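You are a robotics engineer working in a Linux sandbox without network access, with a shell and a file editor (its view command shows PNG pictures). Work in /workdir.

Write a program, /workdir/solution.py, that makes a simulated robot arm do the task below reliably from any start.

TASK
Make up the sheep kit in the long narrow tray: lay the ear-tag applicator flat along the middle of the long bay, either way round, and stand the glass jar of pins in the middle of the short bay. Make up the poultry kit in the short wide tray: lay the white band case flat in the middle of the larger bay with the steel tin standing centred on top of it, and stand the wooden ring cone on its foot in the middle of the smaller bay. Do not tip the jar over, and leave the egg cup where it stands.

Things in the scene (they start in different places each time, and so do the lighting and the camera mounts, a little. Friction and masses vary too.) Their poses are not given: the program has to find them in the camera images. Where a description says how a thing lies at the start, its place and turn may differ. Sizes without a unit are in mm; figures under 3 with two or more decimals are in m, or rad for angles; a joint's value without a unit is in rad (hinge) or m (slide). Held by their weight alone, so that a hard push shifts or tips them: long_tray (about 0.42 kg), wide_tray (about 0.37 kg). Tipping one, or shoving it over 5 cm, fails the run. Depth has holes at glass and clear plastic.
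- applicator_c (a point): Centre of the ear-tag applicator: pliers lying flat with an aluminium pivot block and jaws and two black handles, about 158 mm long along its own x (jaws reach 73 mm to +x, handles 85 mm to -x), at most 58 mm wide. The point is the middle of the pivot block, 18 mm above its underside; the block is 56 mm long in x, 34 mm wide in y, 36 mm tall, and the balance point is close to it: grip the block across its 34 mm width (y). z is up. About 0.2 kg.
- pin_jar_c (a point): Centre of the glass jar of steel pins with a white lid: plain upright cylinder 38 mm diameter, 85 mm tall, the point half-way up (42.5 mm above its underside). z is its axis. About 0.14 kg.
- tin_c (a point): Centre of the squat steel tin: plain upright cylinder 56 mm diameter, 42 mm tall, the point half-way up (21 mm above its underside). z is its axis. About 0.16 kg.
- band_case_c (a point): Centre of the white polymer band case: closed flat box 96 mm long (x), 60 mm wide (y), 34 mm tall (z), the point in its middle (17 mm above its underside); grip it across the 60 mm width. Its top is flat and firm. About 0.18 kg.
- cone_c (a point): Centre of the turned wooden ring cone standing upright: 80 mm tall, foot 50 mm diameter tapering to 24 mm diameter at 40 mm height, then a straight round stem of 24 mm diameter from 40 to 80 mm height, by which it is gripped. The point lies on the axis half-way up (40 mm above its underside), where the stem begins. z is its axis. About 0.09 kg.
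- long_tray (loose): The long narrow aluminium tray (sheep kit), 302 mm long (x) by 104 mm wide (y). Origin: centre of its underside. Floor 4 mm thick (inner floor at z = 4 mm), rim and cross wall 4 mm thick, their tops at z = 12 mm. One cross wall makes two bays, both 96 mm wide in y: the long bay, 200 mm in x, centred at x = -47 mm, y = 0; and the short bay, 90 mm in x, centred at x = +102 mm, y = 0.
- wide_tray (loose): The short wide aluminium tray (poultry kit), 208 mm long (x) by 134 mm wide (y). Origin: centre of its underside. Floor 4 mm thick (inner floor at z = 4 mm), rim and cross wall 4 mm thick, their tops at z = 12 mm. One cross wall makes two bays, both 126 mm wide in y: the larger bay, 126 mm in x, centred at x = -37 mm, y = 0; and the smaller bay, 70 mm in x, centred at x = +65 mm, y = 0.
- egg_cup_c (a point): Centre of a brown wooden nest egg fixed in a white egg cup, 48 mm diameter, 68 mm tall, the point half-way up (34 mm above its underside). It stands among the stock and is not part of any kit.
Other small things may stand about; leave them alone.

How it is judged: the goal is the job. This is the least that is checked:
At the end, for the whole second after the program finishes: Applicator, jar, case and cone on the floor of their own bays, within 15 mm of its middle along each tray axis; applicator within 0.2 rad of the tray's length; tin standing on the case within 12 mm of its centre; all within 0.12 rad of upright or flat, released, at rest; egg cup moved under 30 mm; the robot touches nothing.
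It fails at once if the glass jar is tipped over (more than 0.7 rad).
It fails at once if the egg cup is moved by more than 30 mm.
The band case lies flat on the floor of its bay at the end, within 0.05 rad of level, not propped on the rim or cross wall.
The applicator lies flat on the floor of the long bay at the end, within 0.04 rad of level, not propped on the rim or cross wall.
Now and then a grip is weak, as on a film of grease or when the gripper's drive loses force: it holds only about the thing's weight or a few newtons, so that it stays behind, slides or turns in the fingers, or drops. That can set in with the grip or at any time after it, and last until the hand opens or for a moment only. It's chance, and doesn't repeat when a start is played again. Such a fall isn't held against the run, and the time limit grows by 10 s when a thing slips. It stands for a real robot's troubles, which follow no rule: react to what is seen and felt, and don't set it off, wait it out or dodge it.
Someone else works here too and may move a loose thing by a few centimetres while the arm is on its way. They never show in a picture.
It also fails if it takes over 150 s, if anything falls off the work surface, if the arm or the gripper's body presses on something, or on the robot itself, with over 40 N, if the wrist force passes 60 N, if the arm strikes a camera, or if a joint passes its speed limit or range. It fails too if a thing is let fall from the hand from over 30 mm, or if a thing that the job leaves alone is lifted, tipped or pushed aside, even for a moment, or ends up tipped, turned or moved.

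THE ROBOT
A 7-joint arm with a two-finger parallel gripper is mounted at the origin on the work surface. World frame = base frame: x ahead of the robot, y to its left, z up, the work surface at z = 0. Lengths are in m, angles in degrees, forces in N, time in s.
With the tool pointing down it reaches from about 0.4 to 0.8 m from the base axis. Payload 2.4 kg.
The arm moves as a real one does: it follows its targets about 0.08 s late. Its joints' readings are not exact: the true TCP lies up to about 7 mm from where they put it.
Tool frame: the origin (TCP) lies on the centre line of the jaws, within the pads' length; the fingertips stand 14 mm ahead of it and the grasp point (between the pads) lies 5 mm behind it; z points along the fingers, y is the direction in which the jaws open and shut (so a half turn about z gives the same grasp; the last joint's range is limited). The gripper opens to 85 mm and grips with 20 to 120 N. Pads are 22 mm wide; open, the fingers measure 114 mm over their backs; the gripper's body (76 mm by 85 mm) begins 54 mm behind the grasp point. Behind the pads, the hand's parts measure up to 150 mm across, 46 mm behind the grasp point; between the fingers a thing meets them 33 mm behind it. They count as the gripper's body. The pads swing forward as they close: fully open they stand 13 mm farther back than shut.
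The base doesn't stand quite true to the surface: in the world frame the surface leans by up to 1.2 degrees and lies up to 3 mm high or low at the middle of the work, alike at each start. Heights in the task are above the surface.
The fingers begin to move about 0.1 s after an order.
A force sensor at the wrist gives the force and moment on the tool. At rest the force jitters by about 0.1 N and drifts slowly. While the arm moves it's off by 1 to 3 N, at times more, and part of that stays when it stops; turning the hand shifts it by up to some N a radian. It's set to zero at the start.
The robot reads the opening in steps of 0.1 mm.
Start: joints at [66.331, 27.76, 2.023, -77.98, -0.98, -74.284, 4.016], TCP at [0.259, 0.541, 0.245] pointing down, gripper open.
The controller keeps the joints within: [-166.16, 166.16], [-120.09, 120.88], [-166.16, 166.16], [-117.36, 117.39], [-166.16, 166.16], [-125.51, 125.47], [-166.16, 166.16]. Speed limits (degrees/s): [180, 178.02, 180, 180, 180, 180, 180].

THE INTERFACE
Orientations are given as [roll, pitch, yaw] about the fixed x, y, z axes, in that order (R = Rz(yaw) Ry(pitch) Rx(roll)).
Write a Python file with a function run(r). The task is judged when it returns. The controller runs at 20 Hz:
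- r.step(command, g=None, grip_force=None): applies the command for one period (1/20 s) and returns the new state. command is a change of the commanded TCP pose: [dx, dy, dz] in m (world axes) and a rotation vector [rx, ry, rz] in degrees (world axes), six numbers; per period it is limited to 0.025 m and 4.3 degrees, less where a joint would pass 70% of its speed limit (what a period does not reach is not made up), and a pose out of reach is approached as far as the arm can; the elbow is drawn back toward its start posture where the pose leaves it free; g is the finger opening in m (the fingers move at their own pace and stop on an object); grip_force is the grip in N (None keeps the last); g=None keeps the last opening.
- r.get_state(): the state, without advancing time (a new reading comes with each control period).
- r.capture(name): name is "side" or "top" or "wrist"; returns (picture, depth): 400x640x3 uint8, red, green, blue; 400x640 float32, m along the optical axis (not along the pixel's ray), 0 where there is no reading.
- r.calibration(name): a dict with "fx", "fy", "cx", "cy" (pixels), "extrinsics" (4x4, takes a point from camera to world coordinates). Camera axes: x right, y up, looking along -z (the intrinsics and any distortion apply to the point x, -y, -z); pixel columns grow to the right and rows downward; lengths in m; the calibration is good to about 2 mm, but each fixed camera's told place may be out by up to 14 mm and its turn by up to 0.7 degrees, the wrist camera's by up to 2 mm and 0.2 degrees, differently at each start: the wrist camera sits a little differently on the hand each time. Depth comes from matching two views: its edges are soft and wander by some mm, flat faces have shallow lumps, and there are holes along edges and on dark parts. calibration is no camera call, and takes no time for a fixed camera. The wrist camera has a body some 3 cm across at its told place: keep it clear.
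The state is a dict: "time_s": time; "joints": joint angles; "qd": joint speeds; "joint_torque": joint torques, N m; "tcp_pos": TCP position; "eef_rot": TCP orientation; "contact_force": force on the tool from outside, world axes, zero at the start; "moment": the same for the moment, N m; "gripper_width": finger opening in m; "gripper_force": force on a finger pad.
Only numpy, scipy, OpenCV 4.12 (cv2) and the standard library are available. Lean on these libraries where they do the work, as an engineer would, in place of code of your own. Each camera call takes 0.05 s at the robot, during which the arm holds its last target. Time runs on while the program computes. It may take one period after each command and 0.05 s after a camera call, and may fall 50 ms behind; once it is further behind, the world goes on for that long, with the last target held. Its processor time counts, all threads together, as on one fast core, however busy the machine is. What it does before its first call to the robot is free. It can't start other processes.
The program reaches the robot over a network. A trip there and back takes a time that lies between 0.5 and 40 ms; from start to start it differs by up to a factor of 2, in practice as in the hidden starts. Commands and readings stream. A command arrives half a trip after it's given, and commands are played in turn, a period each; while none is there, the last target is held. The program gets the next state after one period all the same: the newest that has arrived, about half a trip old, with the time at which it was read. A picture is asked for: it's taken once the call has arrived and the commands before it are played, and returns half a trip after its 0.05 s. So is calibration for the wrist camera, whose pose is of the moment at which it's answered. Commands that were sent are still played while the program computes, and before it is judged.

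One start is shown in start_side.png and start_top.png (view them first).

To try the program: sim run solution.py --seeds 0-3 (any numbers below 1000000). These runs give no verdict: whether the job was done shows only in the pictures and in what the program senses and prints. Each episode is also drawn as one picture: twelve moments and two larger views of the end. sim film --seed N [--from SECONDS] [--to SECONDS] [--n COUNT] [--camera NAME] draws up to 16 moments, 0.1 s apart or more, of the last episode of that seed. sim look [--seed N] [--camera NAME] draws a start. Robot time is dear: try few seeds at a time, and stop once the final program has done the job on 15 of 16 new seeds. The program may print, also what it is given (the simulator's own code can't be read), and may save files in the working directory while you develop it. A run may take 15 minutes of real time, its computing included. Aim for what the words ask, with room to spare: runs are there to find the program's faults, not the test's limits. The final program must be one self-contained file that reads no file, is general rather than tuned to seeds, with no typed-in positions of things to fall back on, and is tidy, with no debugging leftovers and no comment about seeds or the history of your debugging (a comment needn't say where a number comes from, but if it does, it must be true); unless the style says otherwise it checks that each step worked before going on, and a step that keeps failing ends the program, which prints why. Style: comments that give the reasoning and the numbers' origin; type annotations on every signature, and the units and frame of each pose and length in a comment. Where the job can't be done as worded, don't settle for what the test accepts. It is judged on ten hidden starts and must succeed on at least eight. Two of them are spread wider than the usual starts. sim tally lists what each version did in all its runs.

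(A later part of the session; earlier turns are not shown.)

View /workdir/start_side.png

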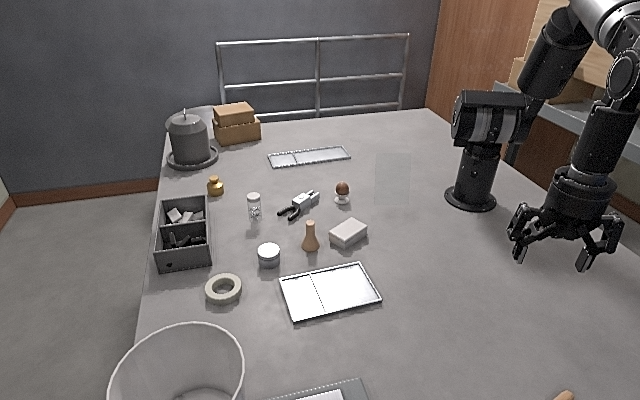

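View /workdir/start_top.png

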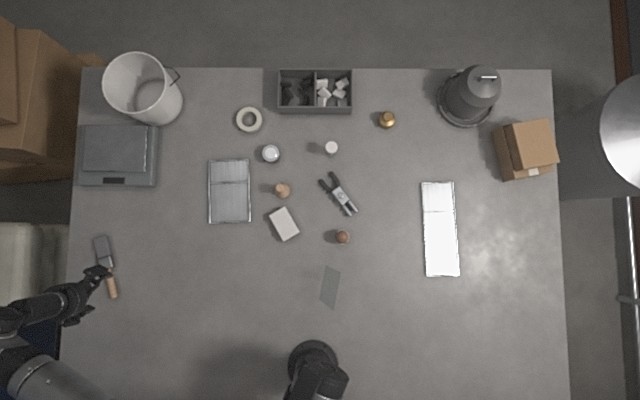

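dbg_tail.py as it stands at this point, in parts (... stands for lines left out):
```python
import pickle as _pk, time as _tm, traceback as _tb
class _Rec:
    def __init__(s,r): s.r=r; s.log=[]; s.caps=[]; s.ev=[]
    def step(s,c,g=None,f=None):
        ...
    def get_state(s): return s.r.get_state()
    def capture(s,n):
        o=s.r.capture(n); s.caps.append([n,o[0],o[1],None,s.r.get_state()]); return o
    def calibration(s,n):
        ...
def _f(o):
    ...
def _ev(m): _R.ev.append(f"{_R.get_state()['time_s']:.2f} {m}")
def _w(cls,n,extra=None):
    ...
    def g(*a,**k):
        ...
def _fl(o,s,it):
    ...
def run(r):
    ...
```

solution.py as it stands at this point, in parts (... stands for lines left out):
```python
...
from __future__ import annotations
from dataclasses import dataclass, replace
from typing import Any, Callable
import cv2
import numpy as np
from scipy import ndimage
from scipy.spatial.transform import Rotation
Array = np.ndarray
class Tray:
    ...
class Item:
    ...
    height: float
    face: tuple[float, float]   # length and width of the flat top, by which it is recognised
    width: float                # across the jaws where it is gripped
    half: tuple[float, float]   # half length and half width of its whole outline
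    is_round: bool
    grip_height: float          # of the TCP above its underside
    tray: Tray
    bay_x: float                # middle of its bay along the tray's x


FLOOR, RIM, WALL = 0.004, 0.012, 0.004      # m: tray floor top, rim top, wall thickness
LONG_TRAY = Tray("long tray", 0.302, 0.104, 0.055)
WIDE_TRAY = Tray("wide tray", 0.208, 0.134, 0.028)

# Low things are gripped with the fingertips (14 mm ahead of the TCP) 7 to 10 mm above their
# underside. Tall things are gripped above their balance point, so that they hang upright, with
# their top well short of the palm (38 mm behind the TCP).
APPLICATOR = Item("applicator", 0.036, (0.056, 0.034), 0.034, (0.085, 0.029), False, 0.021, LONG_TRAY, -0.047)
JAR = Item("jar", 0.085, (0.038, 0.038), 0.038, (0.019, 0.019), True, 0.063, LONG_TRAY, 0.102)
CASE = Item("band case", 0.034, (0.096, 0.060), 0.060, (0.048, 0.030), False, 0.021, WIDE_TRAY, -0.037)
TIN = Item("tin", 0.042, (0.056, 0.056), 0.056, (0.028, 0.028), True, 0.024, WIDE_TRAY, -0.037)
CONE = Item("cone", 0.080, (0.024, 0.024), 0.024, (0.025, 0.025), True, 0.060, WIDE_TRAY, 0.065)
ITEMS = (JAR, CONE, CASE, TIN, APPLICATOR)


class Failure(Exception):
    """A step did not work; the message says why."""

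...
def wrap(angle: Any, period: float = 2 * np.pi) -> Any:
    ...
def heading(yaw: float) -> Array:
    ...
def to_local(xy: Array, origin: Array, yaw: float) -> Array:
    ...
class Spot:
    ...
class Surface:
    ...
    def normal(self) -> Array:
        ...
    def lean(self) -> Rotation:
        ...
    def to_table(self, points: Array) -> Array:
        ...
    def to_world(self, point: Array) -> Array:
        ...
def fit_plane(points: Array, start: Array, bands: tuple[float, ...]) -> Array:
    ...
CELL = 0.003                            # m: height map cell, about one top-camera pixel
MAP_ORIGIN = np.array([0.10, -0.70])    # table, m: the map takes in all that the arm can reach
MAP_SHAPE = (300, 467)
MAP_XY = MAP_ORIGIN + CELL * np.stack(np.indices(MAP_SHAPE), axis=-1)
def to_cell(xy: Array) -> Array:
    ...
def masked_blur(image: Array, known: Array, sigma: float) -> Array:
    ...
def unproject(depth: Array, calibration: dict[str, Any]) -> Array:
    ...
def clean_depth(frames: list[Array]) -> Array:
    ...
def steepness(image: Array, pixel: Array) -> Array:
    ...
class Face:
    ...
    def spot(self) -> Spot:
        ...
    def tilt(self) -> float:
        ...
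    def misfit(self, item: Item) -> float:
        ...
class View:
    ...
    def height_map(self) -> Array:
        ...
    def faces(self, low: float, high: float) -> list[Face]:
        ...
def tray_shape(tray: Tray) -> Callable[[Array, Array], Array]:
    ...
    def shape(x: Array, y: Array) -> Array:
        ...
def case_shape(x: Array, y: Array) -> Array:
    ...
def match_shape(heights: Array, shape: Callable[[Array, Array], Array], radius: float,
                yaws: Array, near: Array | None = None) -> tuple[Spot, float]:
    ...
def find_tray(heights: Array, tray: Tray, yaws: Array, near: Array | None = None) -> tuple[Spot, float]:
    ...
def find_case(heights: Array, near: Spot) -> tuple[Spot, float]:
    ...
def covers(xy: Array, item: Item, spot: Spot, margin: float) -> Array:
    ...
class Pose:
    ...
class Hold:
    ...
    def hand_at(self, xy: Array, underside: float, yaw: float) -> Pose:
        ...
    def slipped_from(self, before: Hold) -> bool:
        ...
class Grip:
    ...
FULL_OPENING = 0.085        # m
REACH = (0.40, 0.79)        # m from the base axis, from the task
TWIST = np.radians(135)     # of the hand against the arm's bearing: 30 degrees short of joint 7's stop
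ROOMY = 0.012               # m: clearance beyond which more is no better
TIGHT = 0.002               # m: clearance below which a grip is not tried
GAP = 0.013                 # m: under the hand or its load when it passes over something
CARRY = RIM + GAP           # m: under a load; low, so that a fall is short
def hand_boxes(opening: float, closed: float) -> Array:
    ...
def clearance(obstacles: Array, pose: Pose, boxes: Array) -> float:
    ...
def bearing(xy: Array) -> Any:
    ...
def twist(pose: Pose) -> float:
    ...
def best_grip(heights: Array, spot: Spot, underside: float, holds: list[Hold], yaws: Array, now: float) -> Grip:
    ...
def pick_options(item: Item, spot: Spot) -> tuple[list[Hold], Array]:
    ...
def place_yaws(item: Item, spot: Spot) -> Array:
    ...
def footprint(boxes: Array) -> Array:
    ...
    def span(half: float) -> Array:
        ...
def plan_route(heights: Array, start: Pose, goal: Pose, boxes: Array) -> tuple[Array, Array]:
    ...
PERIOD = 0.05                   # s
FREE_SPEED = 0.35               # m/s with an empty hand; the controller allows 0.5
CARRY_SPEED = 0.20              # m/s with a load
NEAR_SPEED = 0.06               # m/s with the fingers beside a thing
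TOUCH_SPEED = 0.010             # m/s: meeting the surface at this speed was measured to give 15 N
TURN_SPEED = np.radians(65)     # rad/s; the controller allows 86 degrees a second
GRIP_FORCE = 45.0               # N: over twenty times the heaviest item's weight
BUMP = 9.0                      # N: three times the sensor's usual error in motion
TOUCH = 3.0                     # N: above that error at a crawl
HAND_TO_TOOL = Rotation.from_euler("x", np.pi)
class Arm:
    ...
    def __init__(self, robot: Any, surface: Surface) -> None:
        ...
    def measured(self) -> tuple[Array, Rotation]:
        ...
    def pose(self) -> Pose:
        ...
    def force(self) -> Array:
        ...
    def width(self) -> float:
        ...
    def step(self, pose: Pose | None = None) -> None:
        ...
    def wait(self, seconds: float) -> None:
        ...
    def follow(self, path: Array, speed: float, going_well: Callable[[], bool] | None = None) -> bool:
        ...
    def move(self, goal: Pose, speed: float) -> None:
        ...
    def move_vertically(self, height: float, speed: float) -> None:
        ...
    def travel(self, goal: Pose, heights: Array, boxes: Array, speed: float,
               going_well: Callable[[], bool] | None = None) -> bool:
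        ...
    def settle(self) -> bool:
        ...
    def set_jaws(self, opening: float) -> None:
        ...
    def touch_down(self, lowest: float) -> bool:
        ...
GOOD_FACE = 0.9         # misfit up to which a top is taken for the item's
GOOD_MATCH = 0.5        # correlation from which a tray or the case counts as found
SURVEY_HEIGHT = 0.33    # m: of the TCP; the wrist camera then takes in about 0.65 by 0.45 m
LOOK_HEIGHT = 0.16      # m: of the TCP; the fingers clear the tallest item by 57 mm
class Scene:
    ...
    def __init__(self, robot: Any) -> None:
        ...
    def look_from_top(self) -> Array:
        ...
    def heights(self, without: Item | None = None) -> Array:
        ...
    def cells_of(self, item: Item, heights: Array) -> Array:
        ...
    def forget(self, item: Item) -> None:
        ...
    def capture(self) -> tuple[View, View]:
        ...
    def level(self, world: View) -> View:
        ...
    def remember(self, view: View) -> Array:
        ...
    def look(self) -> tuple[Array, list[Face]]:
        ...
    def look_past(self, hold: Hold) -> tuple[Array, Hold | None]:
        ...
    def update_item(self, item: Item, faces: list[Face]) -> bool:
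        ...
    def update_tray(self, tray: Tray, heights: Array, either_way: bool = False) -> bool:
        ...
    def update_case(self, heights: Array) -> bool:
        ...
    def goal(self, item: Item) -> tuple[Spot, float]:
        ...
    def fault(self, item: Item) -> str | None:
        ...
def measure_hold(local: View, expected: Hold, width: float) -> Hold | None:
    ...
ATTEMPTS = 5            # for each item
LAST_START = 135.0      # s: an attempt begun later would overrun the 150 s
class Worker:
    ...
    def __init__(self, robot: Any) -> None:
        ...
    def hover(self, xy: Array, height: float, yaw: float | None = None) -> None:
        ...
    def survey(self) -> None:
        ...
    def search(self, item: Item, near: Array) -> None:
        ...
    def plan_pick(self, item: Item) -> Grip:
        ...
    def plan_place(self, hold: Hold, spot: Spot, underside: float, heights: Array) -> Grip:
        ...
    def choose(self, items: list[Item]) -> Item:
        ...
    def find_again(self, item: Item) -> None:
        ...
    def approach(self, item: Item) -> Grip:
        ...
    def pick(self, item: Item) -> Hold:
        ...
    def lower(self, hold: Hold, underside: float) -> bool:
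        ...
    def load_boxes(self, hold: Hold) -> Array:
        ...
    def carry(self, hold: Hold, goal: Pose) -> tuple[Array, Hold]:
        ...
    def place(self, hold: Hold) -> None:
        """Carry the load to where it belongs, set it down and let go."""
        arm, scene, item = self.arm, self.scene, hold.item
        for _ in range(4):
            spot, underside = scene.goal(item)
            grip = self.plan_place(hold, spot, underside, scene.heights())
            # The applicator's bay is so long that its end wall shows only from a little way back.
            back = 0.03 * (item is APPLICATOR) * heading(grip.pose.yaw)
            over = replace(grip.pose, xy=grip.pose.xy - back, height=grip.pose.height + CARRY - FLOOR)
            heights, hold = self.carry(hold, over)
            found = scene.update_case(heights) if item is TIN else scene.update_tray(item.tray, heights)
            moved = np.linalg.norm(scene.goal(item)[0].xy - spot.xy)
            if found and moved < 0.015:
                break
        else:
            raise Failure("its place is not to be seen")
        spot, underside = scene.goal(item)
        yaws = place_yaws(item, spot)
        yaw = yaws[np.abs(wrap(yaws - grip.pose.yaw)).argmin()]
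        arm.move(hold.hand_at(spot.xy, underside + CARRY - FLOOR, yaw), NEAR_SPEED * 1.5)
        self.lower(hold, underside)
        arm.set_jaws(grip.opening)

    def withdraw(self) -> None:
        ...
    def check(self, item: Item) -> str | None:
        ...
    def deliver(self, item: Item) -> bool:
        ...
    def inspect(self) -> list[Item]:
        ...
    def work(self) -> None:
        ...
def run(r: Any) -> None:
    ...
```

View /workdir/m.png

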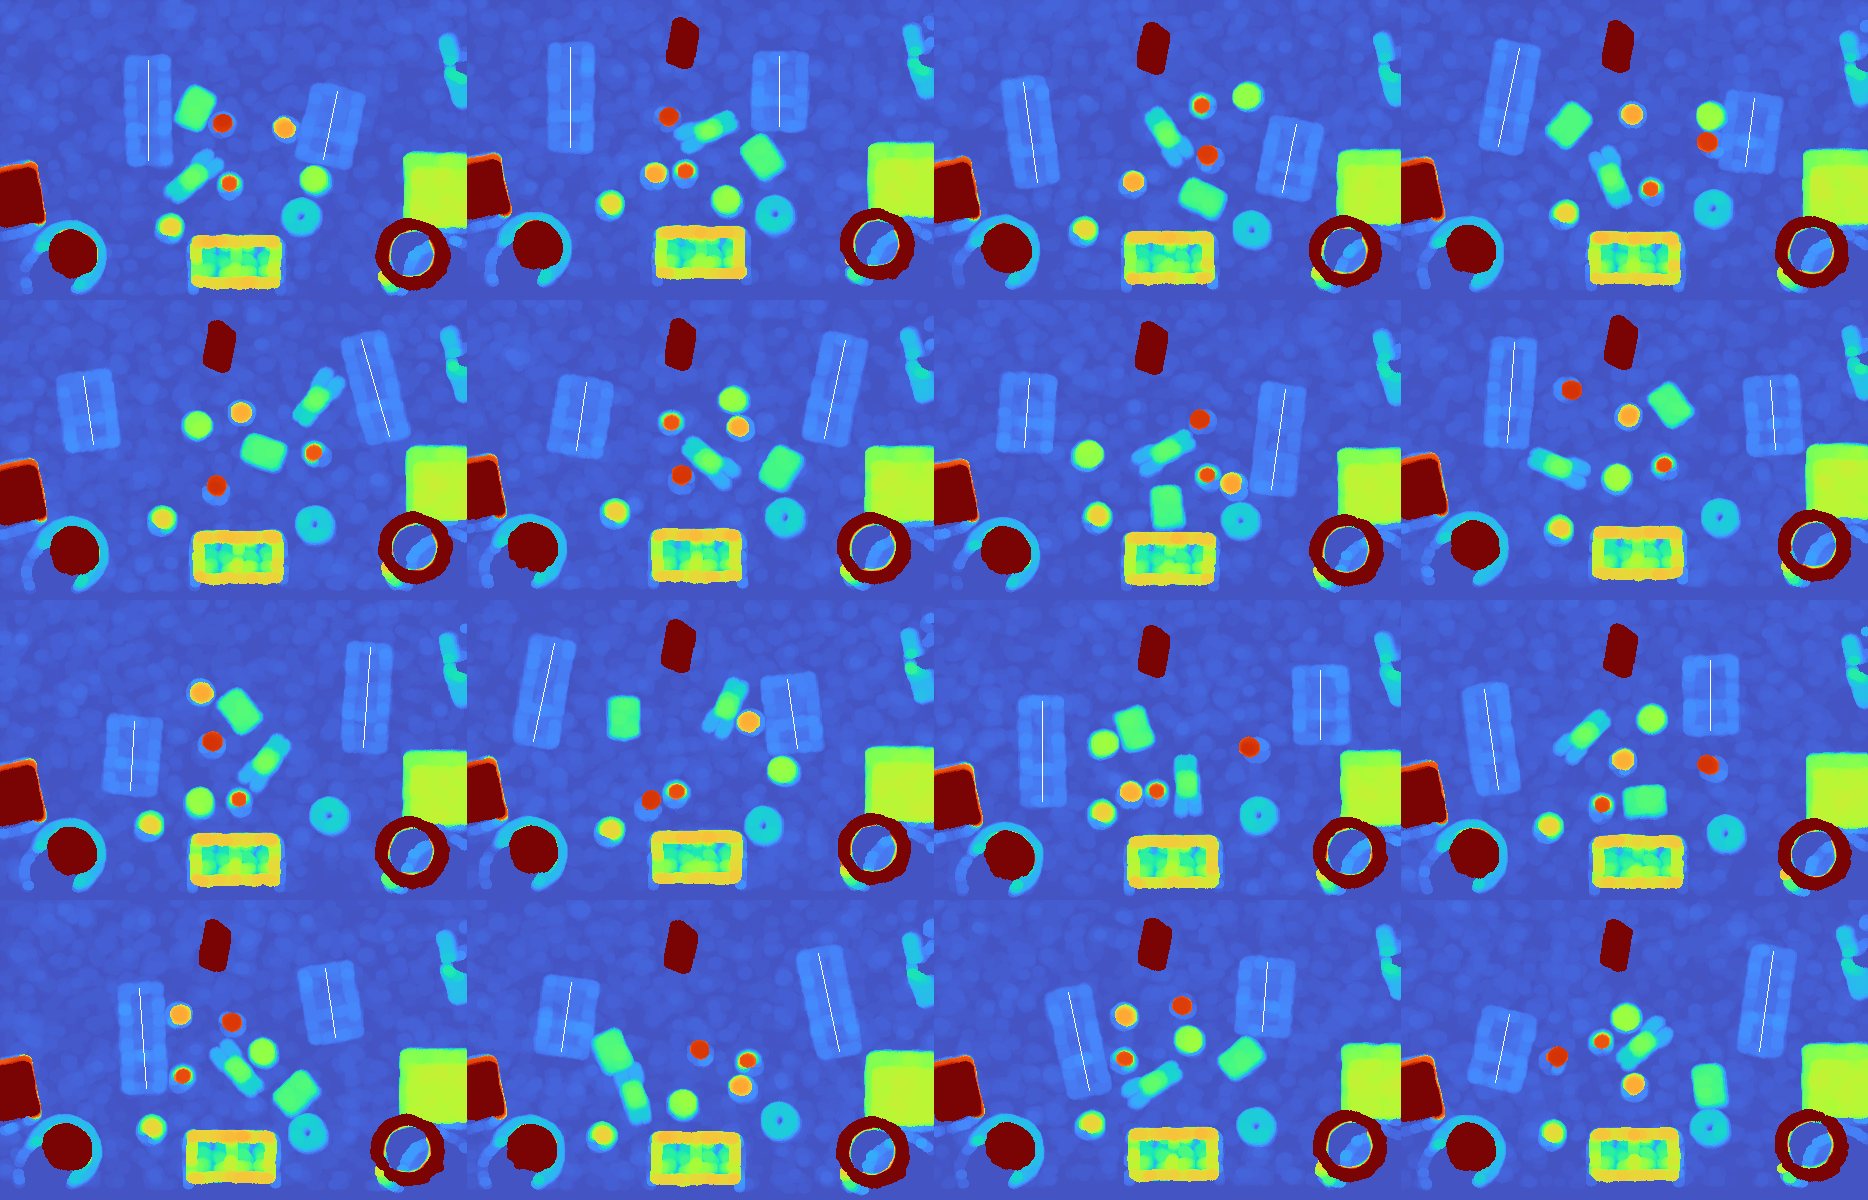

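```bash
cd /workdir; cat solution.py dbg_tail.py > dbg.py; sim run dbg.py --seeds 5; cat $(ls -t d/*.txt | head -1)
```

```text
seed 5: stopped at 112.54 s: the program stopped with an error, or used up its computing time (112.54 s, 3.79 s of it while the program computed)
  peaks (forces smoothed over 0.04 s; joint_speed as a share of its limit): {'wrist_N': 21.76, 'joint_speed': 0.37}
  printed:
    Traceback (most recent call last):
      File "/workdir/dbg.py", line 1143, in run
        _pk.dump((_R.log,_R.caps),open(f'/workdir/d/{tag}.pkl','wb'))
        ~~~~~~~~^^^^^^^^^^^^^^^^^^^^^^^^^^^^^^^^^^^^^^^^^^^^^^^^^^^^^
    OSError: [Errno 27] File too large
    75 s, applicator: it is 10 mm from its place
    85 s, applicator: it is 10 mm from its place
    94 s, applicator: it is 13 mm from its place
    103 s, applicator: it is 12 mm from its place
    112 s, applicator: it is 13 mm from its place
    Stopped: the applicator went wrong 5 times.
    log 22743.647
    112.53 fault it is 13 mm from its place applicator off=[12.8  1. ] dz=0.0 tilt=0.001 yaw=0.015
seed 5 drawn, picture: /workdir/pics/film_21_5.png
1 run
0.47 match_shape Spot([579.5 313. ] 4.0) 0.718 
0.67 match_shape Spot([ 388.5 -301.6] 172.0) 0.747 
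2.44 travel True 
3.25 match_shape Spot([571.6 320.1] 7.0) 0.798 
3.25 match_shape Spot([571.6 320.1] 6.0) 0.836 
4.56 travel True 
6.54 travel True 
8.53 travel True 
9.31 match_shape Spot([ 397.4 -295.5] 352.0) 0.859 
9.31 match_shape Spot([ 397.4 -295.5] 352.0) 0.868 
9.31 update_item True jar [0.27, 0.43, 2.46, 2.51] [685.7 -86.3  85.1]
9.31 update_item True cone [0.34, 0.37, 0.39, 1.65] [ 556.4 -193.9   79.9]
9.31 update_item True band case [0.1, 4.29, 4.51, 4.73] [661.7 113.9  33.9]
9.31 update_item True tin [0.32, 2.5, 2.52, 2.55] [491.1 196.5  42.4]
9.31 update_item True applicator [0.04, 0.13, 0.31, 2.06] [467.7 -46.8  36.1]
9.31 plan_pick Grip(Hold(a=0.0 g=63.0 p=0.000 s=0.0) r=0.691 tw=0 o=62 c=30) 
9.36 plan_place Grip(Hold(a=0.0 g=63.0 p=0.000 s=0.0) r=0.750 tw=-0 o=62 c=30) 
9.36 choose jar 
9.36 plan_pick Grip(Hold(a=0.0 g=63.0 p=0.000 s=0.0) r=0.691 tw=0 o=62 c=30) 
11.02 travel True 
11.32 update_item True jar [0.3] [686.4 -86.9  85.1]
11.38 plan_pick Grip(Hold(a=0.0 g=63.0 p=0.000 s=0.0) r=0.692 tw=0 o=62 c=30) 
11.93 travel True 
12.55 measure_hold Hold(a=-0.4 g=109.9 p=0.000 s=-0.4) 
14.10 set_jaws None 37.0
14.22 measure_hold Hold(a=-0.3 g=63.0 p=0.000 s=-0.0) 
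14.93 measure_hold Hold(a=-0.5 g=63.0 p=0.000 s=-0.0) 
14.93 plan_place Grip(Hold(a=-0.5 g=63.0 p=0.000 s=-0.0) r=0.750 tw=-0 o=62 c=30) 
17.45 travel True 
18.16 measure_hold Hold(a=-0.3 g=63.0 p=0.000 s=-0.0) 
18.23 match_shape Spot([574.5 320.6] 6.0) 0.871 
18.23 match_shape Spot([574.5 320.6] 6.0) 0.872 
19.77 touch_down True -1.5 F=[0.2 0.2 5.5]
20.18 set_jaws None 62.0
21.32 set_jaws None 85.0
21.66 match_shape Spot([574.2 319.5] 6.0) 0.862 
21.66 match_shape Spot([574.2 319.5] 6.0) 0.862 
21.66 update_item True jar [0.33] [676.6 331.7  89. ]
21.66 fault None jar off=[1.1 1.4] dz=0.0 tilt=0.003 yaw=0.000
21.66 plan_pick Grip(Hold(a=0.0 g=60.0 p=0.000 s=0.0) r=0.589 tw=0 o=48 c=30) 
21.66 plan_place Grip(Hold(a=0.0 g=60.0 p=0.000 s=0.0) r=0.553 tw=-5 o=48 c=30) 
21.66 choose cone 
21.71 plan_pick Grip(Hold(a=0.0 g=60.0 p=0.000 s=0.0) r=0.589 tw=0 o=48 c=30) 
23.77 travel True 
24.48 update_item True cone [0.23] [ 558.  -197.1   80.1]
24.52 plan_pick Grip(Hold(a=0.0 g=60.0 p=0.000 s=0.0) r=0.592 tw=0 o=48 c=30) 
25.07 travel True 
25.73 measure_hold Hold(a=-0.3 g=104.7 p=0.000 s=-0.5) 
27.23 set_jaws None 22.9
27.35 measure_hold Hold(a=-0.1 g=59.7 p=0.000 s=-0.0) 
28.07 measure_hold Hold(a=-0.3 g=59.7 p=0.000 s=0.0) 
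28.12 plan_place Grip(Hold(a=-0.3 g=59.7 p=0.000 s=0.0) r=0.553 tw=-5 o=48 c=30) 
29.12 travel True 
29.82 measure_hold Hold(a=-0.2 g=59.7 p=0.000 s=-0.0) 
29.88 match_shape Spot([ 397.9 -297.9] 352.0) 0.876 
29.88 match_shape Spot([ 397.9 -297.9] 352.0) 0.877 
31.43 touch_down True -1.5 F=[ 0.4 -0.2  6.1]
31.83 set_jaws None 47.9
33.08 set_jaws None 85.0
33.40 match_shape Spot([ 397.1 -296.9] 352.0) 0.841 
33.40 match_shape Spot([ 397.1 -296.9] 352.0) 0.841 
33.40 update_item True cone [0.37] [ 463.4 -306.5   84.1]
33.40 fault None cone off=[ 2.  -0.3] dz=0.1 tilt=0.008 yaw=-0.000
33.40 plan_pick Grip(Hold(a=-24.0 g=21.0 p=0.000 s=0.0) r=0.695 tw=7 o=84 c=13) 
33.40 plan_place Grip(Hold(a=-24.0 g=21.0 p=0.000 s=0.0) r=0.484 tw=30 o=84 c=16) 
33.40 choose band case 
33.40 plan_pick Grip(Hold(a=-24.0 g=21.0 p=0.000 s=0.0) r=0.695 tw=7 o=84 c=13) 
35.29 travel True 
36.01 update_item True band case [0.07] [662.9 113.2  34. ]
36.07 plan_pick Grip(Hold(a=-32.0 g=21.0 p=0.000 s=0.0) r=0.704 tw=6 o=84 c=18) 
36.67 travel True 
37.98 measure_hold Hold(a=-32.3 g=60.5 p=0.000 s=-0.7) 
39.38 set_jaws None 59.3
39.49 measure_hold Hold(a=-31.5 g=21.2 p=0.000 s=0.0) 
40.20 measure_hold Hold(a=-31.4 g=21.2 p=0.000 s=0.0) 
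40.25 plan_place Grip(Hold(a=-31.4 g=21.2 p=0.000 s=0.0) r=0.491 tw=29 o=84 c=21) 
43.48 travel True 
43.74 measure_hold Hold(a=-31.4 g=21.1 p=0.000 s=-0.0) 
43.80 match_shape Spot([ 397.3 -297.1] 352.0) 0.836 
43.80 match_shape Spot([ 397.3 -297.4] 353.0) 0.845 
45.40 touch_down True -2.0 F=[-0.4  1.6 15. ]
45.80 set_jaws None 84.0
47.00 set_jaws None 85.0
47.31 match_shape Spot([ 397.5 -295.8] 353.0) 0.790 
47.31 match_shape Spot([ 397.5 -295.9] 352.0) 0.830 
47.31 update_item True band case [0.12, 9.37] [ 361.3 -292.2   38. ]
47.31 fault None band case off=[ 0.6 -1.4] dz=-0.0 tilt=0.001 yaw=0.041
47.31 plan_pick Grip(Hold(a=0.0 g=24.0 p=0.000 s=0.0) r=0.529 tw=50 o=80 c=30) 
47.31 plan_place Grip(Hold(a=0.0 g=24.0 p=0.000 s=0.0) r=0.465 tw=23 o=80 c=30) 
47.31 choose tin 
47.36 plan_pick Grip(Hold(a=0.0 g=24.0 p=0.000 s=0.0) r=0.529 tw=50 o=80 c=30) 
49.26 travel True 
49.97 update_item True tin [0.33, 4.09] [491.8 197.2  42.4]
50.02 plan_pick Grip(Hold(a=0.0 g=24.0 p=0.000 s=0.0) r=0.530 tw=50 o=80 c=30) 
50.57 travel True 
51.88 measure_hold Hold(a=-2.3 g=69.1 p=0.000 s=-0.1) 
53.53 set_jaws None 54.9
53.65 measure_hold Hold(a=-1.8 g=25.0 p=0.000 s=0.0) 
54.36 measure_hold Hold(a=-1.8 g=25.1 p=0.000 s=0.0) 
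54.36 plan_place Grip(Hold(a=-1.8 g=25.1 p=0.000 s=0.0) r=0.466 tw=43 o=80 c=30) 
57.30 travel True 
57.81 measure_hold Hold(a=-1.8 g=25.0 p=0.000 s=0.0) 
57.87 match_shape Spot([ 362.9 -291.7] 172.3) 0.773 
59.47 touch_down True -2.0 F=[-0.7  1.8 13.8]
59.87 set_jaws None 80.0
60.87 set_jaws None 85.0
61.63 match_shape Spot([ 362.  -291.9] 174.3) 0.780 
61.63 update_item True tin [0.33, 2.43] [ 364.4 -290.4   80.5]
61.63 fault None tin off=[-2.2 -1.7] dz=0.5 tilt=0.006 yaw=0.000
61.63 plan_pick Grip(Hold(a=0.0 g=21.0 p=0.000 s=0.0) r=0.470 tw=79 o=58 c=30) 
61.63 plan_place Grip(Hold(a=0.0 g=21.0 p=0.000 s=0.0) r=0.614 tw=-25 o=46 c=9) 
61.63 choose applicator 
61.63 plan_pick Grip(Hold(a=0.0 g=21.0 p=0.000 s=0.0) r=0.470 tw=79 o=58 c=30) 
63.24 travel True 
63.95 update_item True applicator [0.21, 2.68] [467.1 -44.7  36. ]
63.95 plan_pick Grip(Hold(a=0.0 g=21.0 p=0.000 s=0.0) r=0.469 tw=79 o=58 c=30) 
64.56 travel True 
65.42 measure_hold Hold(a=-1.4 g=61.6 p=0.000 s=-1.3) 
66.82 set_jaws None 33.4
66.93 measure_hold Hold(a=-1.3 g=21.4 p=0.000 s=0.4) 
67.65 measure_hold Hold(a=-1.6 g=21.4 p=0.000 s=0.3) 
67.65 plan_place Grip(Hold(a=-1.6 g=21.4 p=0.000 s=0.3) r=0.616 tw=-25 o=46 c=9) 
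69.84 travel True 
70.55 measure_hold Hold(a=-1.5 g=21.4 p=0.000 s=0.4) 
70.61 match_shape Spot([583.  319.8] 6.0) 0.875 
70.61 match_shape Spot([583.  319.8] 6.0) 0.883 
73.06 touch_down True -2.0 F=[-0.6 -0.   4.7]
73.36 set_jaws None 46.0
74.81 set_jaws None 85.0
75.12 match_shape Spot([573.8 318.9] 6.0) 0.854 
75.12 match_shape Spot([573.5 319.5] 7.0) 0.863 
75.12 update_item True applicator [0.23, 2.56, 2.93, 3.57] [536.8 316.   40. ]
75.12 fault it is 10 mm from its place applicator off=[10.1  1. ] dz=0.0 tilt=0.002 yaw=-0.025
75.12 plan_pick Grip(Hold(a=0.0 g=27.0 p=0.000 s=0.0) r=0.623 tw=-25 o=58 c=30) 
75.12 plan_place Grip(Hold(a=0.0 g=27.0 p=0.000 s=0.0) r=0.613 tw=-24 o=58 c=30) 
75.12 choose applicator 
75.12 plan_pick Grip(Hold(a=0.0 g=27.0 p=0.000 s=0.0) r=0.623 tw=-25 o=58 c=30) 
75.67 travel True 
75.94 update_item True applicator [0.18, 2.53, 3.89] [536.4 315.9  40. ]
75.99 plan_pick Grip(Hold(a=0.0 g=27.0 p=0.000 s=0.0) r=0.623 tw=-24 o=58 c=30) 
76.54 travel True 
77.41 measure_hold Hold(a=0.2 g=61.1 p=0.000 s=-0.2) 
78.71 set_jaws None 33.2
78.82 measure_hold Hold(a=0.2 g=26.8 p=0.000 s=0.4) 
79.48 measure_hold Hold(a=0.2 g=26.8 p=0.000 s=0.2) 
79.48 plan_place Grip(Hold(a=0.2 g=26.8 p=0.000 s=0.2) r=0.613 tw=-24 o=58 c=30) 
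80.03 travel True 
80.30 measure_hold Hold(a=0.3 g=26.8 p=0.000 s=0.3) 
80.37 match_shape Spot([580.  319.5] 7.0) 0.857 
80.37 match_shape Spot([589.  319.7] 6.0) 0.871 
80.37 plan_place Grip(Hold(a=0.3 g=26.8 p=0.000 s=0.3) r=0.627 tw=-24 o=58 c=30) 
80.72 travel True 
80.97 measure_hold Hold(a=0.4 g=26.9 p=0.000 s=0.1) 
81.04 match_shape Spot([583. 320.] 6.0) 0.865 
81.04 match_shape Spot([583. 320.] 6.0) 0.870 
82.84 touch_down True -1.5 F=[-1.3 -0.   8.9]
83.24 set_jaws None 58.0
84.64 set_jaws None 85.0
84.97 match_shape Spot([573.8 319. ] 6.0) 0.849 
84.97 match_shape Spot([573.6 319.7] 7.0) 0.862 
84.97 update_item True applicator [0.14, 2.58, 2.96] [536.5 316.7  40. ]
84.97 fault it is 10 mm from its place applicator off=[9.9 1.5] dz=0.0 tilt=0.002 yaw=-0.010
84.97 plan_pick Grip(Hold(a=0.0 g=27.0 p=0.000 s=0.0) r=0.623 tw=-24 o=58 c=30) 
84.97 plan_place Grip(Hold(a=0.0 g=27.0 p=0.000 s=0.0) r=0.613 tw=-24 o=58 c=30) 
84.97 choose applicator 
84.97 plan_pick Grip(Hold(a=0.0 g=27.0 p=0.000 s=0.0) r=0.623 tw=-24 o=58 c=30) 
85.53 travel True 
85.79 update_item True applicator [0.14, 2.58] [536.6 316.3  40. ]
85.84 plan_pick Grip(Hold(a=0.0 g=27.0 p=0.000 s=0.0) r=0.623 tw=-24 o=58 c=30) 
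86.39 travel True 
87.26 measure_hold Hold(a=-0.2 g=61.1 p=0.000 s=-0.2) 
88.56 set_jaws None 33.2
88.67 measure_hold Hold(a=0.1 g=26.9 p=0.000 s=0.1) 
89.33 measure_hold Hold(a=0.1 g=27.0 p=0.000 s=0.3) 
89.38 plan_place Grip(Hold(a=0.1 g=27.0 p=0.000 s=0.3) r=0.613 tw=-24 o=58 c=30) 
89.88 travel True 
90.14 measure_hold Hold(a=-0.0 g=26.9 p=0.000 s=0.1) 
90.21 match_shape Spot([580.  319.8] 7.0) 0.868 
90.21 match_shape Spot([586.  319.6] 6.0) 0.881 
92.16 touch_down True -1.0 F=[-1.  -0.7  4.3]
92.56 set_jaws None 58.0
93.96 set_jaws None 85.0
94.27 match_shape Spot([573.8 319. ] 6.0) 0.851 
94.27 match_shape Spot([573.7 319. ] 6.0) 0.860 
94.27 update_item True applicator [0.18, 2.56, 3.57, 3.69] [539.6 315.4  40. ]
94.27 fault it is 13 mm from its place applicator off=[12.6 -0. ] dz=0.0 tilt=0.001 yaw=-0.007
94.27 plan_pick Grip(Hold(a=0.0 g=27.0 p=0.000 s=0.0) r=0.625 tw=-25 o=58 c=30) 
94.27 plan_place Grip(Hold(a=0.0 g=27.0 p=0.000 s=0.0) r=0.613 tw=-25 o=58 c=30) 
94.27 choose applicator 
94.27 plan_pick Grip(Hold(a=0.0 g=27.0 p=0.000 s=0.0) r=0.625 tw=-25 o=58 c=30) 
94.83 travel True 
95.08 update_item True applicator [0.08, 2.55, 2.95, 3.58] [539.1 315.4  40. ]
95.08 plan_pick Grip(Hold(a=0.0 g=27.0 p=0.000 s=0.0) r=0.625 tw=-25 o=58 c=30) 
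95.69 travel True 
96.56 measure_hold Hold(a=0.6 g=61.1 p=0.000 s=-0.4) 
97.86 set_jaws None 33.2
97.97 measure_hold Hold(a=0.8 g=27.0 p=0.000 s=0.4) 
98.63 measure_hold Hold(a=0.7 g=26.9 p=0.000 s=0.4) 
98.63 plan_place Grip(Hold(a=0.7 g=26.9 p=0.000 s=0.4) r=0.613 tw=-25 o=58 c=30) 
99.19 travel True 
99.45 measure_hold Hold(a=0.8 g=27.0 p=0.000 s=0.4) 
99.52 match_shape Spot([562.  317.3] 6.0) 0.867 
99.52 match_shape Spot([562.  317.3] 6.0) 0.877 
101.22 touch_down True -1.0 F=[0.3 0.2 1.1]
101.62 set_jaws None 58.0
103.02 set_jaws None 85.0
103.33 match_shape Spot([573.8 318.9] 6.0) 0.835 
103.33 match_shape Spot([573.6 319.9] 7.0) 0.861 
103.33 update_item True applicator [0.14, 2.55] [515.4 313.6  40. ]
103.33 fault it is 12 mm from its place applicator off=[-11.6   0.8] dz=0.0 tilt=0.003 yaw=-0.009
103.33 plan_pick Grip(Hold(a=0.0 g=27.0 p=0.000 s=0.0) r=0.603 tw=-25 o=58 c=30) 
103.33 plan_place Grip(Hold(a=0.0 g=27.0 p=0.000 s=0.0) r=0.614 tw=-24 o=58 c=30) 
103.33 choose applicator 
103.33 plan_pick Grip(Hold(a=0.0 g=27.0 p=0.000 s=0.0) r=0.603 tw=-25 o=58 c=30) 
103.88 travel True 
104.14 update_item True applicator [0.07, 2.52, 3.08] [515.4 313.7  40. ]
104.19 plan_pick Grip(Hold(a=0.0 g=27.0 p=0.000 s=0.0) r=0.603 tw=-24 o=58 c=30) 
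104.74 travel True 
105.60 measure_hold Hold(a=-0.2 g=61.1 p=0.000 s=0.0) 
106.90 set_jaws None 33.2
107.02 measure_hold Hold(a=-0.1 g=27.0 p=0.000 s=0.4) 
107.68 measure_hold Hold(a=0.0 g=27.0 p=0.000 s=0.3) 
107.68 plan_place Grip(Hold(a=0.0 g=27.0 p=0.000 s=0.3) r=0.614 tw=-24 o=58 c=30) 
108.08 travel True 
108.34 measure_hold Hold(a=0.0 g=27.0 p=0.000 s=0.3) 
108.40 match_shape Spot([577.  319.7] 7.0) 0.864 
108.40 match_shape Spot([586. 320.] 6.0) 0.871 
110.40 touch_down True -1.5 F=[0.3 0.  3.3]
110.80 set_jaws None 58.0
112.20 set_jaws None 85.0
112.53 match_shape Spot([573.7 318.9] 6.0) 0.848 
112.53 match_shape Spot([573.7 318.9] 6.0) 0.858 
112.53 update_item True applicator [0.05, 2.56, 3.53] [539.6 316.3  40. ]
112.53 fault it is 13 mm from its place applicator off=[12.8  1. ] dz=0.0 tilt=0.001 yaw=0.015
```

```bash
cd /workdir; python3 - <<'E'
s=open('solution.py').read()
def rep(a,b):
    global s
    assert s.count(a)==1,(s.count(a),a); s=s.replace(a,b)
rep('''    bay_x: float                # middle of its bay along the tray's x
''','''    bay_x: float                # middle of its bay along the tray's x
    bay_half: float             # from there to the farthest wall; for the tin, to the case's end
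''')
rep("LONG_TRAY, -0.047)","LONG_TRAY, -0.047, 0.100)");rep("LONG_TRAY, 0.102)","LONG_TRAY, 0.102, 0.048)")
rep("0.021, WIDE_TRAY, -0.037)","0.021, WIDE_TRAY, -0.037, 0.063)");rep("0.024, WIDE_TRAY, -0.037)","0.024, WIDE_TRAY, -0.037, 0.048)");rep("WIDE_TRAY, 0.065)","WIDE_TRAY, 0.065, 0.063)")
rep('''            # The applicator's bay is so long that its end wall shows only from a little way back.
            back = 0.03 * (item is APPLICATOR) * heading(grip.pose.yaw)
            over = replace(grip.pose, xy=grip.pose.xy - back, height=grip.pose.height + CARRY - FLOOR)
''','''            # From carrying height the camera sees 95 mm ahead of the TCP. Without the far wall and
            # some 20 mm beyond it in the picture, it could not tell where along the bay it is.
            forward = max(item.bay_half + hold.ahead + 0.022 - 0.095, 0.0) * heading(grip.pose.yaw)
            over = replace(grip.pose, xy=grip.pose.xy + forward, height=grip.pose.height + CARRY - FLOOR)
''')
rep("moved < 0.015","moved < 0.010")
open('solution.py','w').write(s)
s=open('dbg_tail.py').read()
rep("s.caps.append([n,o[0],o[1],None","s.caps.append([n,cv2.imencode('.jpg',o[0][...,::-1],[1,70])[1],cv2.imencode('.png',np.uint16(o[1]*1e4))[1],None")
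rep("s.caps.append([n,cv2.imencode('.jpg',o[0][...,::-1],[1,70])[1],cv2.imencode('.png',np.uint16(o[1]*1e4))[1],None","s.caps.append([n,cv2.imencode('.jpg',o[0][...,::-1],[1,70])[1],np.uint16(np.minimum(o[1],6)*1e4),None")
open('dbg_tail.py','w').write(s)
E
ls -la d/22743*; wc -l solution.py; cat solution.py dbg_tail.py > dbg.py; sim run dbg.py --seeds 15,17,19,20
```

```text
-rw-r--r-- 1 agent agent 67108864 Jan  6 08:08 d/22743.647.pkl
-rw-r--r-- 1 agent agent    12060 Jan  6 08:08 d/22743.647.txt
1098 solution.py
seed 15: ran (39.69 s, 2.58 s of it while the program computed)
  peaks (forces smoothed over 0.04 s; joint_speed as a share of its limit): {'wrist_N': 5.12, 'joint_speed': 0.56}
  printed:
    14 s, jar: there is no room for the fingers
    17 s, cone: there is no room for the fingers
    20 s, band case: there is no room for the fingers
    23 s, applicator: there is no room for the fingers
    25 s, jar: there is no room for the fingers
    27 s, cone: there is no room for the fingers
    30 s, jar: there is no room for the fingers
    32 s, cone: there is no room for the fingers
    34 s, jar: there is no room for the fingers
    36 s, cone: there is no room for the fingers
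    38 s, jar: there is no room for the fingers
    Stopped: the jar went wrong 5 times.
    log 22916.433
seed 17: ran (82.34 s, 2.88 s of it while the program computed)
  peaks (forces smoothed over 0.04 s; joint_speed as a share of its limit): {'wrist_N': 17.83, 'joint_speed': 0.38}
  printed:
    Both kits are made up.
    log 22916.435
    80.93 fault None cone off=[0.4 2. ] dz=-0.0 tilt=0.027 yaw=-0.000
    80.93 fault None band case off=[2.  2.7] dz=-0.1 tilt=0.001 yaw=0.010
    80.93 fault None tin off=[2.  1.1] dz=0.4 tilt=0.008 yaw=0.000
seed 19: ran (88.64 s, 3.0 s of it while the program computed)
  peaks (forces smoothed over 0.04 s; joint_speed as a share of its limit): {'wrist_N': 11.08, 'joint_speed': 0.36}
  printed:
    Both kits are made up.
    log 22916.429
    87.26 fault None cone off=[-0.1  2.5] dz=0.0 tilt=0.013 yaw=0.000
    87.26 fault None band case off=[-0.1  3.5] dz=-0.1 tilt=0.002 yaw=-0.029
    87.26 fault None tin off=[2.7 1.5] dz=0.3 tilt=0.006 yaw=0.000
seed 20: ran (79.0 s, 2.86 s of it while the program computed)
  peaks (forces smoothed over 0.04 s; joint_speed as a share of its limit): {'wrist_N': 14.52, 'joint_speed': 0.37}; upsets: ['applicator was moved 26 mm at 28.4 s']
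  printed:
    Both kits are made up.
    log 22916.614
    77.61 fault None cone off=[1.  2.1] dz=-0.1 tilt=0.030 yaw=0.000
    77.61 fault None band case off=[2.3 1.1] dz=-0.1 tilt=0.000 yaw=0.001
    77.61 fault None tin off=[0.9 0.8] dz=0.3 tilt=0.005 yaw=0.000
seed 15 drawn, picture: /workdir/pics/film_25_15.png
seed 17 drawn, picture: /workdir/pics/film_25_17.png
seed 19 drawn, picture: /workdir/pics/film_25_19.png
seed 20 drawn, picture: /workdir/pics/film_25_20.png
4 run
```

```bash
cd /workdir; head -40 d/22916.433.txt; cat d/22916.429.txt | grep -v "^.* plan_\|choose"; sed -n 1,30p solution.py | head -5
```

View /workdir/pics/film_25_19.png

```text
0.43 match_shape Spot([517.  330.7] 172.0) 0.633 
0.60 match_shape Spot([ 436.5 -421.9] 176.0) 0.694 
2.15 travel True 
2.93 match_shape Spot([510.7 331.2] 352.0) 0.698 
2.93 match_shape Spot([510.7 331.1] 354.0) 0.823 
4.53 travel True 
6.84 travel True 
9.30 travel True 
10.08 match_shape Spot([ 442.6 -415. ] 356.0) 0.872 
10.08 match_shape Spot([ 442.6 -415. ] 356.0) 0.880 
10.08 update_item True jar [0.41, 2.35, 2.57, 4.04] [457.5 101.   84.9]
10.08 update_item True cone [0.17, 0.44, 1.6, 2.91] [621.5 123.9  80.1]
10.08 update_item True band case [0.1, 0.22, 4.11, 4.22] [715.9   5.1  33.8]
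10.08 update_item True tin [0.28, 0.32, 2.67, 2.94] [ 567.5 -233.9   42.4]
10.08 update_item True applicator [0.12, 2.01, 2.02, 3.44] [ 5.505e+02 -1.000e-01  3.600e+01]
10.08 plan_pick Grip(Hold(a=0.0 g=63.0 p=0.000 s=0.0) r=0.469 tw=0 o=62 c=30) 
10.08 plan_place Grip(Hold(a=0.0 g=63.0 p=0.000 s=0.0) r=0.691 tw=-4 o=62 c=30) 
10.08 choose jar 
10.14 plan_pick Grip(Hold(a=0.0 g=63.0 p=0.000 s=0.0) r=0.469 tw=0 o=62 c=30) 
12.66 travel True 
13.35 update_item True jar [0.31, 9.29, 10.01] [456.6 100.6  84.9]
13.41 plan_pick Grip(Hold(a=0.0 g=63.0 p=0.000 s=0.0) r=0.468 tw=0 o=62 c=0) 
13.61 set_jaws None 85.0
14.31 update_item True jar [0.25, 9.28, 10.01] [456.8 100.7  84.9]
14.37 plan_pick Grip(Hold(a=0.0 g=63.0 p=0.000 s=0.0) r=0.468 tw=0 o=62 c=0) 
14.37 plan_place Grip(Hold(a=0.0 g=63.0 p=0.000 s=0.0) r=0.691 tw=-4 o=62 c=30) 
14.37 plan_pick Grip(Hold(a=0.0 g=60.0 p=0.000 s=0.0) r=0.634 tw=10 o=48 c=27) 
14.37 plan_place Grip(Hold(a=0.0 g=60.0 p=0.000 s=0.0) r=0.658 tw=-4 o=48 c=30) 
14.37 choose cone 
14.43 plan_pick Grip(Hold(a=0.0 g=60.0 p=0.000 s=0.0) r=0.634 tw=10 o=48 c=27) 
15.68 travel True 
16.38 update_item True cone [0.33, 2.88] [625.3 123.8  80. ]
16.44 plan_pick Grip(Hold(a=0.0 g=60.0 p=0.000 s=0.0) r=0.637 tw=10 o=48 c=0) 
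16.94 set_jaws None 85.0
17.19 update_item True cone [0.33, 2.89] [625.5 123.5  79.9]
17.24 plan_pick Grip(Hold(a=0.0 g=63.0 p=0.000 s=0.0) r=0.468 tw=10 o=62 c=0) 
17.24 plan_place Grip(Hold(a=0.0 g=63.0 p=0.000 s=0.0) r=0.691 tw=6 o=62 c=30) 
17.24 plan_pick Grip(Hold(a=0.0 g=60.0 p=0.000 s=0.0) r=0.638 tw=10 o=48 c=0) 
17.24 plan_place Grip(Hold(a=0.0 g=60.0 p=0.000 s=0.0) r=0.658 tw=6 o=48 c=30) 
17.30 plan_pick Grip(Hold(a=0.0 g=21.0 p=0.000 s=0.0) r=0.716 tw=6 o=84 c=30) 
0.42 match_shape Spot([ 552.7 -377. ] 0.0) 0.643 
0.61 match_shape Spot([414.4 458.7] 0.0) 0.738 
1.71 travel True 
2.49 match_shape Spot([400.  451.3] 0.0) 0.803 
2.49 match_shape Spot([400.  451.3] 1.0) 0.861 
3.90 travel True 
6.02 travel True 
8.18 travel True 
8.97 match_shape Spot([ 543.5 -379.6] 3.0) 0.728 
8.97 match_shape Spot([ 543.5 -379.7] 2.0) 0.839 
8.97 update_item True jar [0.34, 2.54, 3.96, 4.04] [529.5 240.4  84.8]
8.97 update_item True cone [0.35, 1.66, 2.84, 2.86] [663.4 -38.3  79.9]
8.97 update_item True band case [0.2, 4.75, 4.75, 5.12] [ 473.4 -102.9   33.9]
8.97 update_item False tin [2.19, 2.34, 2.49, 2.6] 
9.72 travel True 
10.41 update_item True tin [0.29, 2.34, 3.9, 4.25] [ 521.1 -195.1   42.4]
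10.41 update_item True applicator [0.04, 0.14, 1.66, 2.15] [638.8  52.1  36.1]
12.71 travel True 
13.45 update_item True jar [0.33] [528.9 239.7  85. ]
14.05 travel True 
15.09 measure_hold Hold(a=-1.1 g=111.9 p=0.000 s=-0.6) 
16.59 set_jaws None 37.0
16.68 measure_hold Hold(a=-0.3 g=63.6 p=0.000 s=0.1) 
17.38 measure_hold Hold(a=-0.0 g=63.6 p=0.000 s=0.1) 
21.06 travel True 
21.74 measure_hold Hold(a=-0.1 g=63.7 p=0.000 s=0.1) 
21.82 match_shape Spot([ 543.2 -382.2] 2.0) 0.847 
21.82 match_shape Spot([ 543.2 -382.2] 2.0) 0.848 
23.72 touch_down True -3.0 F=[-0.8  0.6  8.4]
24.12 set_jaws None 62.0
25.27 set_jaws None 85.0
25.57 match_shape Spot([ 543.6 -381. ] 2.0) 0.801 
25.57 match_shape Spot([ 543.5 -379.7] 1.0) 0.860 
25.57 update_item True jar [0.23] [ 647.5 -377.1   89. ]
25.57 fault None jar off=[2.1 0.8] dz=-0.0 tilt=0.001 yaw=-0.000
27.07 travel True 
27.67 update_item True cone [0.23, 2.88] [664.1 -39.1  80. ]
28.27 travel True 
28.92 measure_hold Hold(a=-0.1 g=104.5 p=0.000 s=0.1) 
30.37 set_jaws None 22.9
30.46 measure_hold Hold(a=-0.4 g=59.9 p=0.000 s=0.0) 
31.14 measure_hold Hold(a=-0.3 g=59.9 p=0.000 s=-0.0) 
34.44 travel True 
35.13 measure_hold Hold(a=-0.2 g=59.9 p=0.000 s=0.0) 
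35.20 match_shape Spot([402.3 451.9] 1.0) 0.869 
35.20 match_shape Spot([402.3 452. ] 0.0) 0.891 
36.95 touch_down True -1.0 F=[-0.6  0.   5.1]
37.35 set_jaws None 48.0
38.60 set_jaws None 85.0
38.89 match_shape Spot([402.1 452. ] 0.0) 0.867 
38.89 match_shape Spot([402.1 452. ] 0.0) 0.867 
38.89 update_item True cone [0.28] [466.6 454.6  84. ]
38.89 fault None cone off=[-0.5  2.6] dz=-0.0 tilt=0.011 yaw=-0.000
41.03 travel True 
41.73 update_item True band case [0.17, 4.26] [ 473.4 -104.1   33.9]
42.33 travel True 
43.23 measure_hold Hold(a=-0.5 g=59.7 p=0.000 s=-1.1) 
44.52 set_jaws None 59.0
44.61 measure_hold Hold(a=-0.9 g=27.5 p=0.000 s=1.6) 
45.30 measure_hold Hold(a=-0.8 g=27.5 p=0.000 s=1.6) 
48.52 travel True 
49.22 measure_hold Hold(a=-0.9 g=27.5 p=0.000 s=1.8) 
49.28 match_shape Spot([400.2 450.1] 0.0) 0.793 
49.28 match_shape Spot([400.3 451.1] 1.0) 0.825 
51.13 touch_down True -1.5 F=[-1.9 -1.2  8.2]
51.53 set_jaws None 84.0
52.63 set_jaws None 85.0
52.94 match_shape Spot([400.5 449.7] 1.0) 0.844 
52.94 match_shape Spot([400.5 449.7] 1.0) 0.845 
52.94 update_item True band case [0.09, 9.25] [360.7 451.9  37.9]
52.94 fault None band case off=[-2.8  2.9] dz=-0.1 tilt=0.002 yaw=0.006
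55.40 travel True 
56.09 update_item True tin [0.36] [ 520.  -194.2   42.4]
56.69 travel True 
57.98 measure_hold Hold(a=-2.0 g=68.4 p=0.000 s=-0.6) 
59.43 set_jaws None 54.9
59.52 measure_hold Hold(a=-1.9 g=24.5 p=0.000 s=0.1) 
60.21 measure_hold Hold(a=-1.8 g=24.5 p=0.000 s=0.1) 
63.92 travel True 
64.61 measure_hold Hold(a=-1.8 g=24.6 p=0.000 s=0.1) 
64.67 match_shape Spot([363.5 454.2] 91.4) 0.760 
66.17 touch_down True -0.5 F=[-0.4 -0.1  5.1]
66.58 set_jaws None 80.0
67.58 set_jaws None 85.0
67.88 match_shape Spot([361.7 452.7] 91.4) 0.734 
67.88 update_item True tin [0.33, 2.18, 4.22, 4.77] [361.6 456.   80.4]
67.88 fault None tin off=[ 3.3 -0. ] dz=0.4 tilt=0.008 yaw=-0.000
69.79 travel True 
70.48 update_item True applicator [0.17, 2.51] [639.3  52.1  36. ]
71.08 travel True 
72.37 measure_hold Hold(a=-0.9 g=62.4 p=0.000 s=-0.7) 
73.72 set_jaws None 33.4
73.81 measure_hold Hold(a=-0.2 g=21.0 p=0.000 s=1.2) 
74.50 measure_hold Hold(a=-0.4 g=21.0 p=0.000 s=1.2) 
77.30 travel True 
77.54 measure_hold Hold(a=-0.3 g=21.0 p=0.000 s=1.2) 
77.61 match_shape Spot([ 541.4 -381.6] 4.0) 0.808 
77.61 match_shape Spot([ 541.2 -381.1] 3.0) 0.835 
79.46 touch_down True -1.5 F=[-0.8  0.1  2.1]
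79.76 set_jaws None 46.0
81.21 set_jaws None 85.0
81.51 match_shape Spot([ 541.2 -381.1] 0.0) 0.778 
81.51 match_shape Spot([ 541.2 -380. ] 2.0) 0.843 
81.51 update_item True applicator [0.13, 2.42] [ 495.4 -380.9   40. ]
81.51 fault None applicator off=[1.2 0.7] dz=-0.0 tilt=0.005 yaw=0.020
82.61 travel True 
83.35 match_shape Spot([ 543.7 -379.8] 2.0) 0.818 
83.35 match_shape Spot([ 543.7 -379.8] 2.0) 0.820 
83.35 update_item True jar [0.29, 9.24, 9.96] [ 647.7 -376.9   89. ]
83.35 fault None jar off=[ 2.  -0.7] dz=-0.0 tilt=0.005 yaw=-0.000
83.35 update_item True applicator [0.27, 1.73, 4.92] [ 495.4 -381.8   40. ]
83.35 fault None applicator off=[-1.4 -0.3] dz=0.0 tilt=0.008 yaw=0.047
86.50 travel True 
87.26 match_shape Spot([400.5 451.3] 1.0) 0.837 
87.26 match_shape Spot([400.5 451.3] 1.0) 0.838 
87.26 update_item True cone [0.37, 4.14, 9.32, 9.86] [465.3 454.9  84. ]
87.26 fault None cone off=[-0.1  2.5] dz=0.0 tilt=0.013 yaw=0.000
87.26 match_shape Spot([363.3 454.2] 89.4) 0.715 
87.26 fault None band case off=[-0.1  3.5] dz=-0.1 tilt=0.002 yaw=-0.029
87.26 update_item True tin [0.4, 2.3, 2.98, 4.88] [361.8 457.   80.3]
87.26 fault None tin off=[2.7 1.5] dz=0.3 tilt=0.006 yaw=0.000
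"""Make up the sheep kit and the poultry kit.

The top camera finds the trays and the clutter roughly. The wrist camera then picks out the stock by
its flat tops, and measures each thing and each bay again just before the hand acts on it: it shares
the arm's joint errors, so they cancel, and it notices what someone else has moved. Each grip is
```

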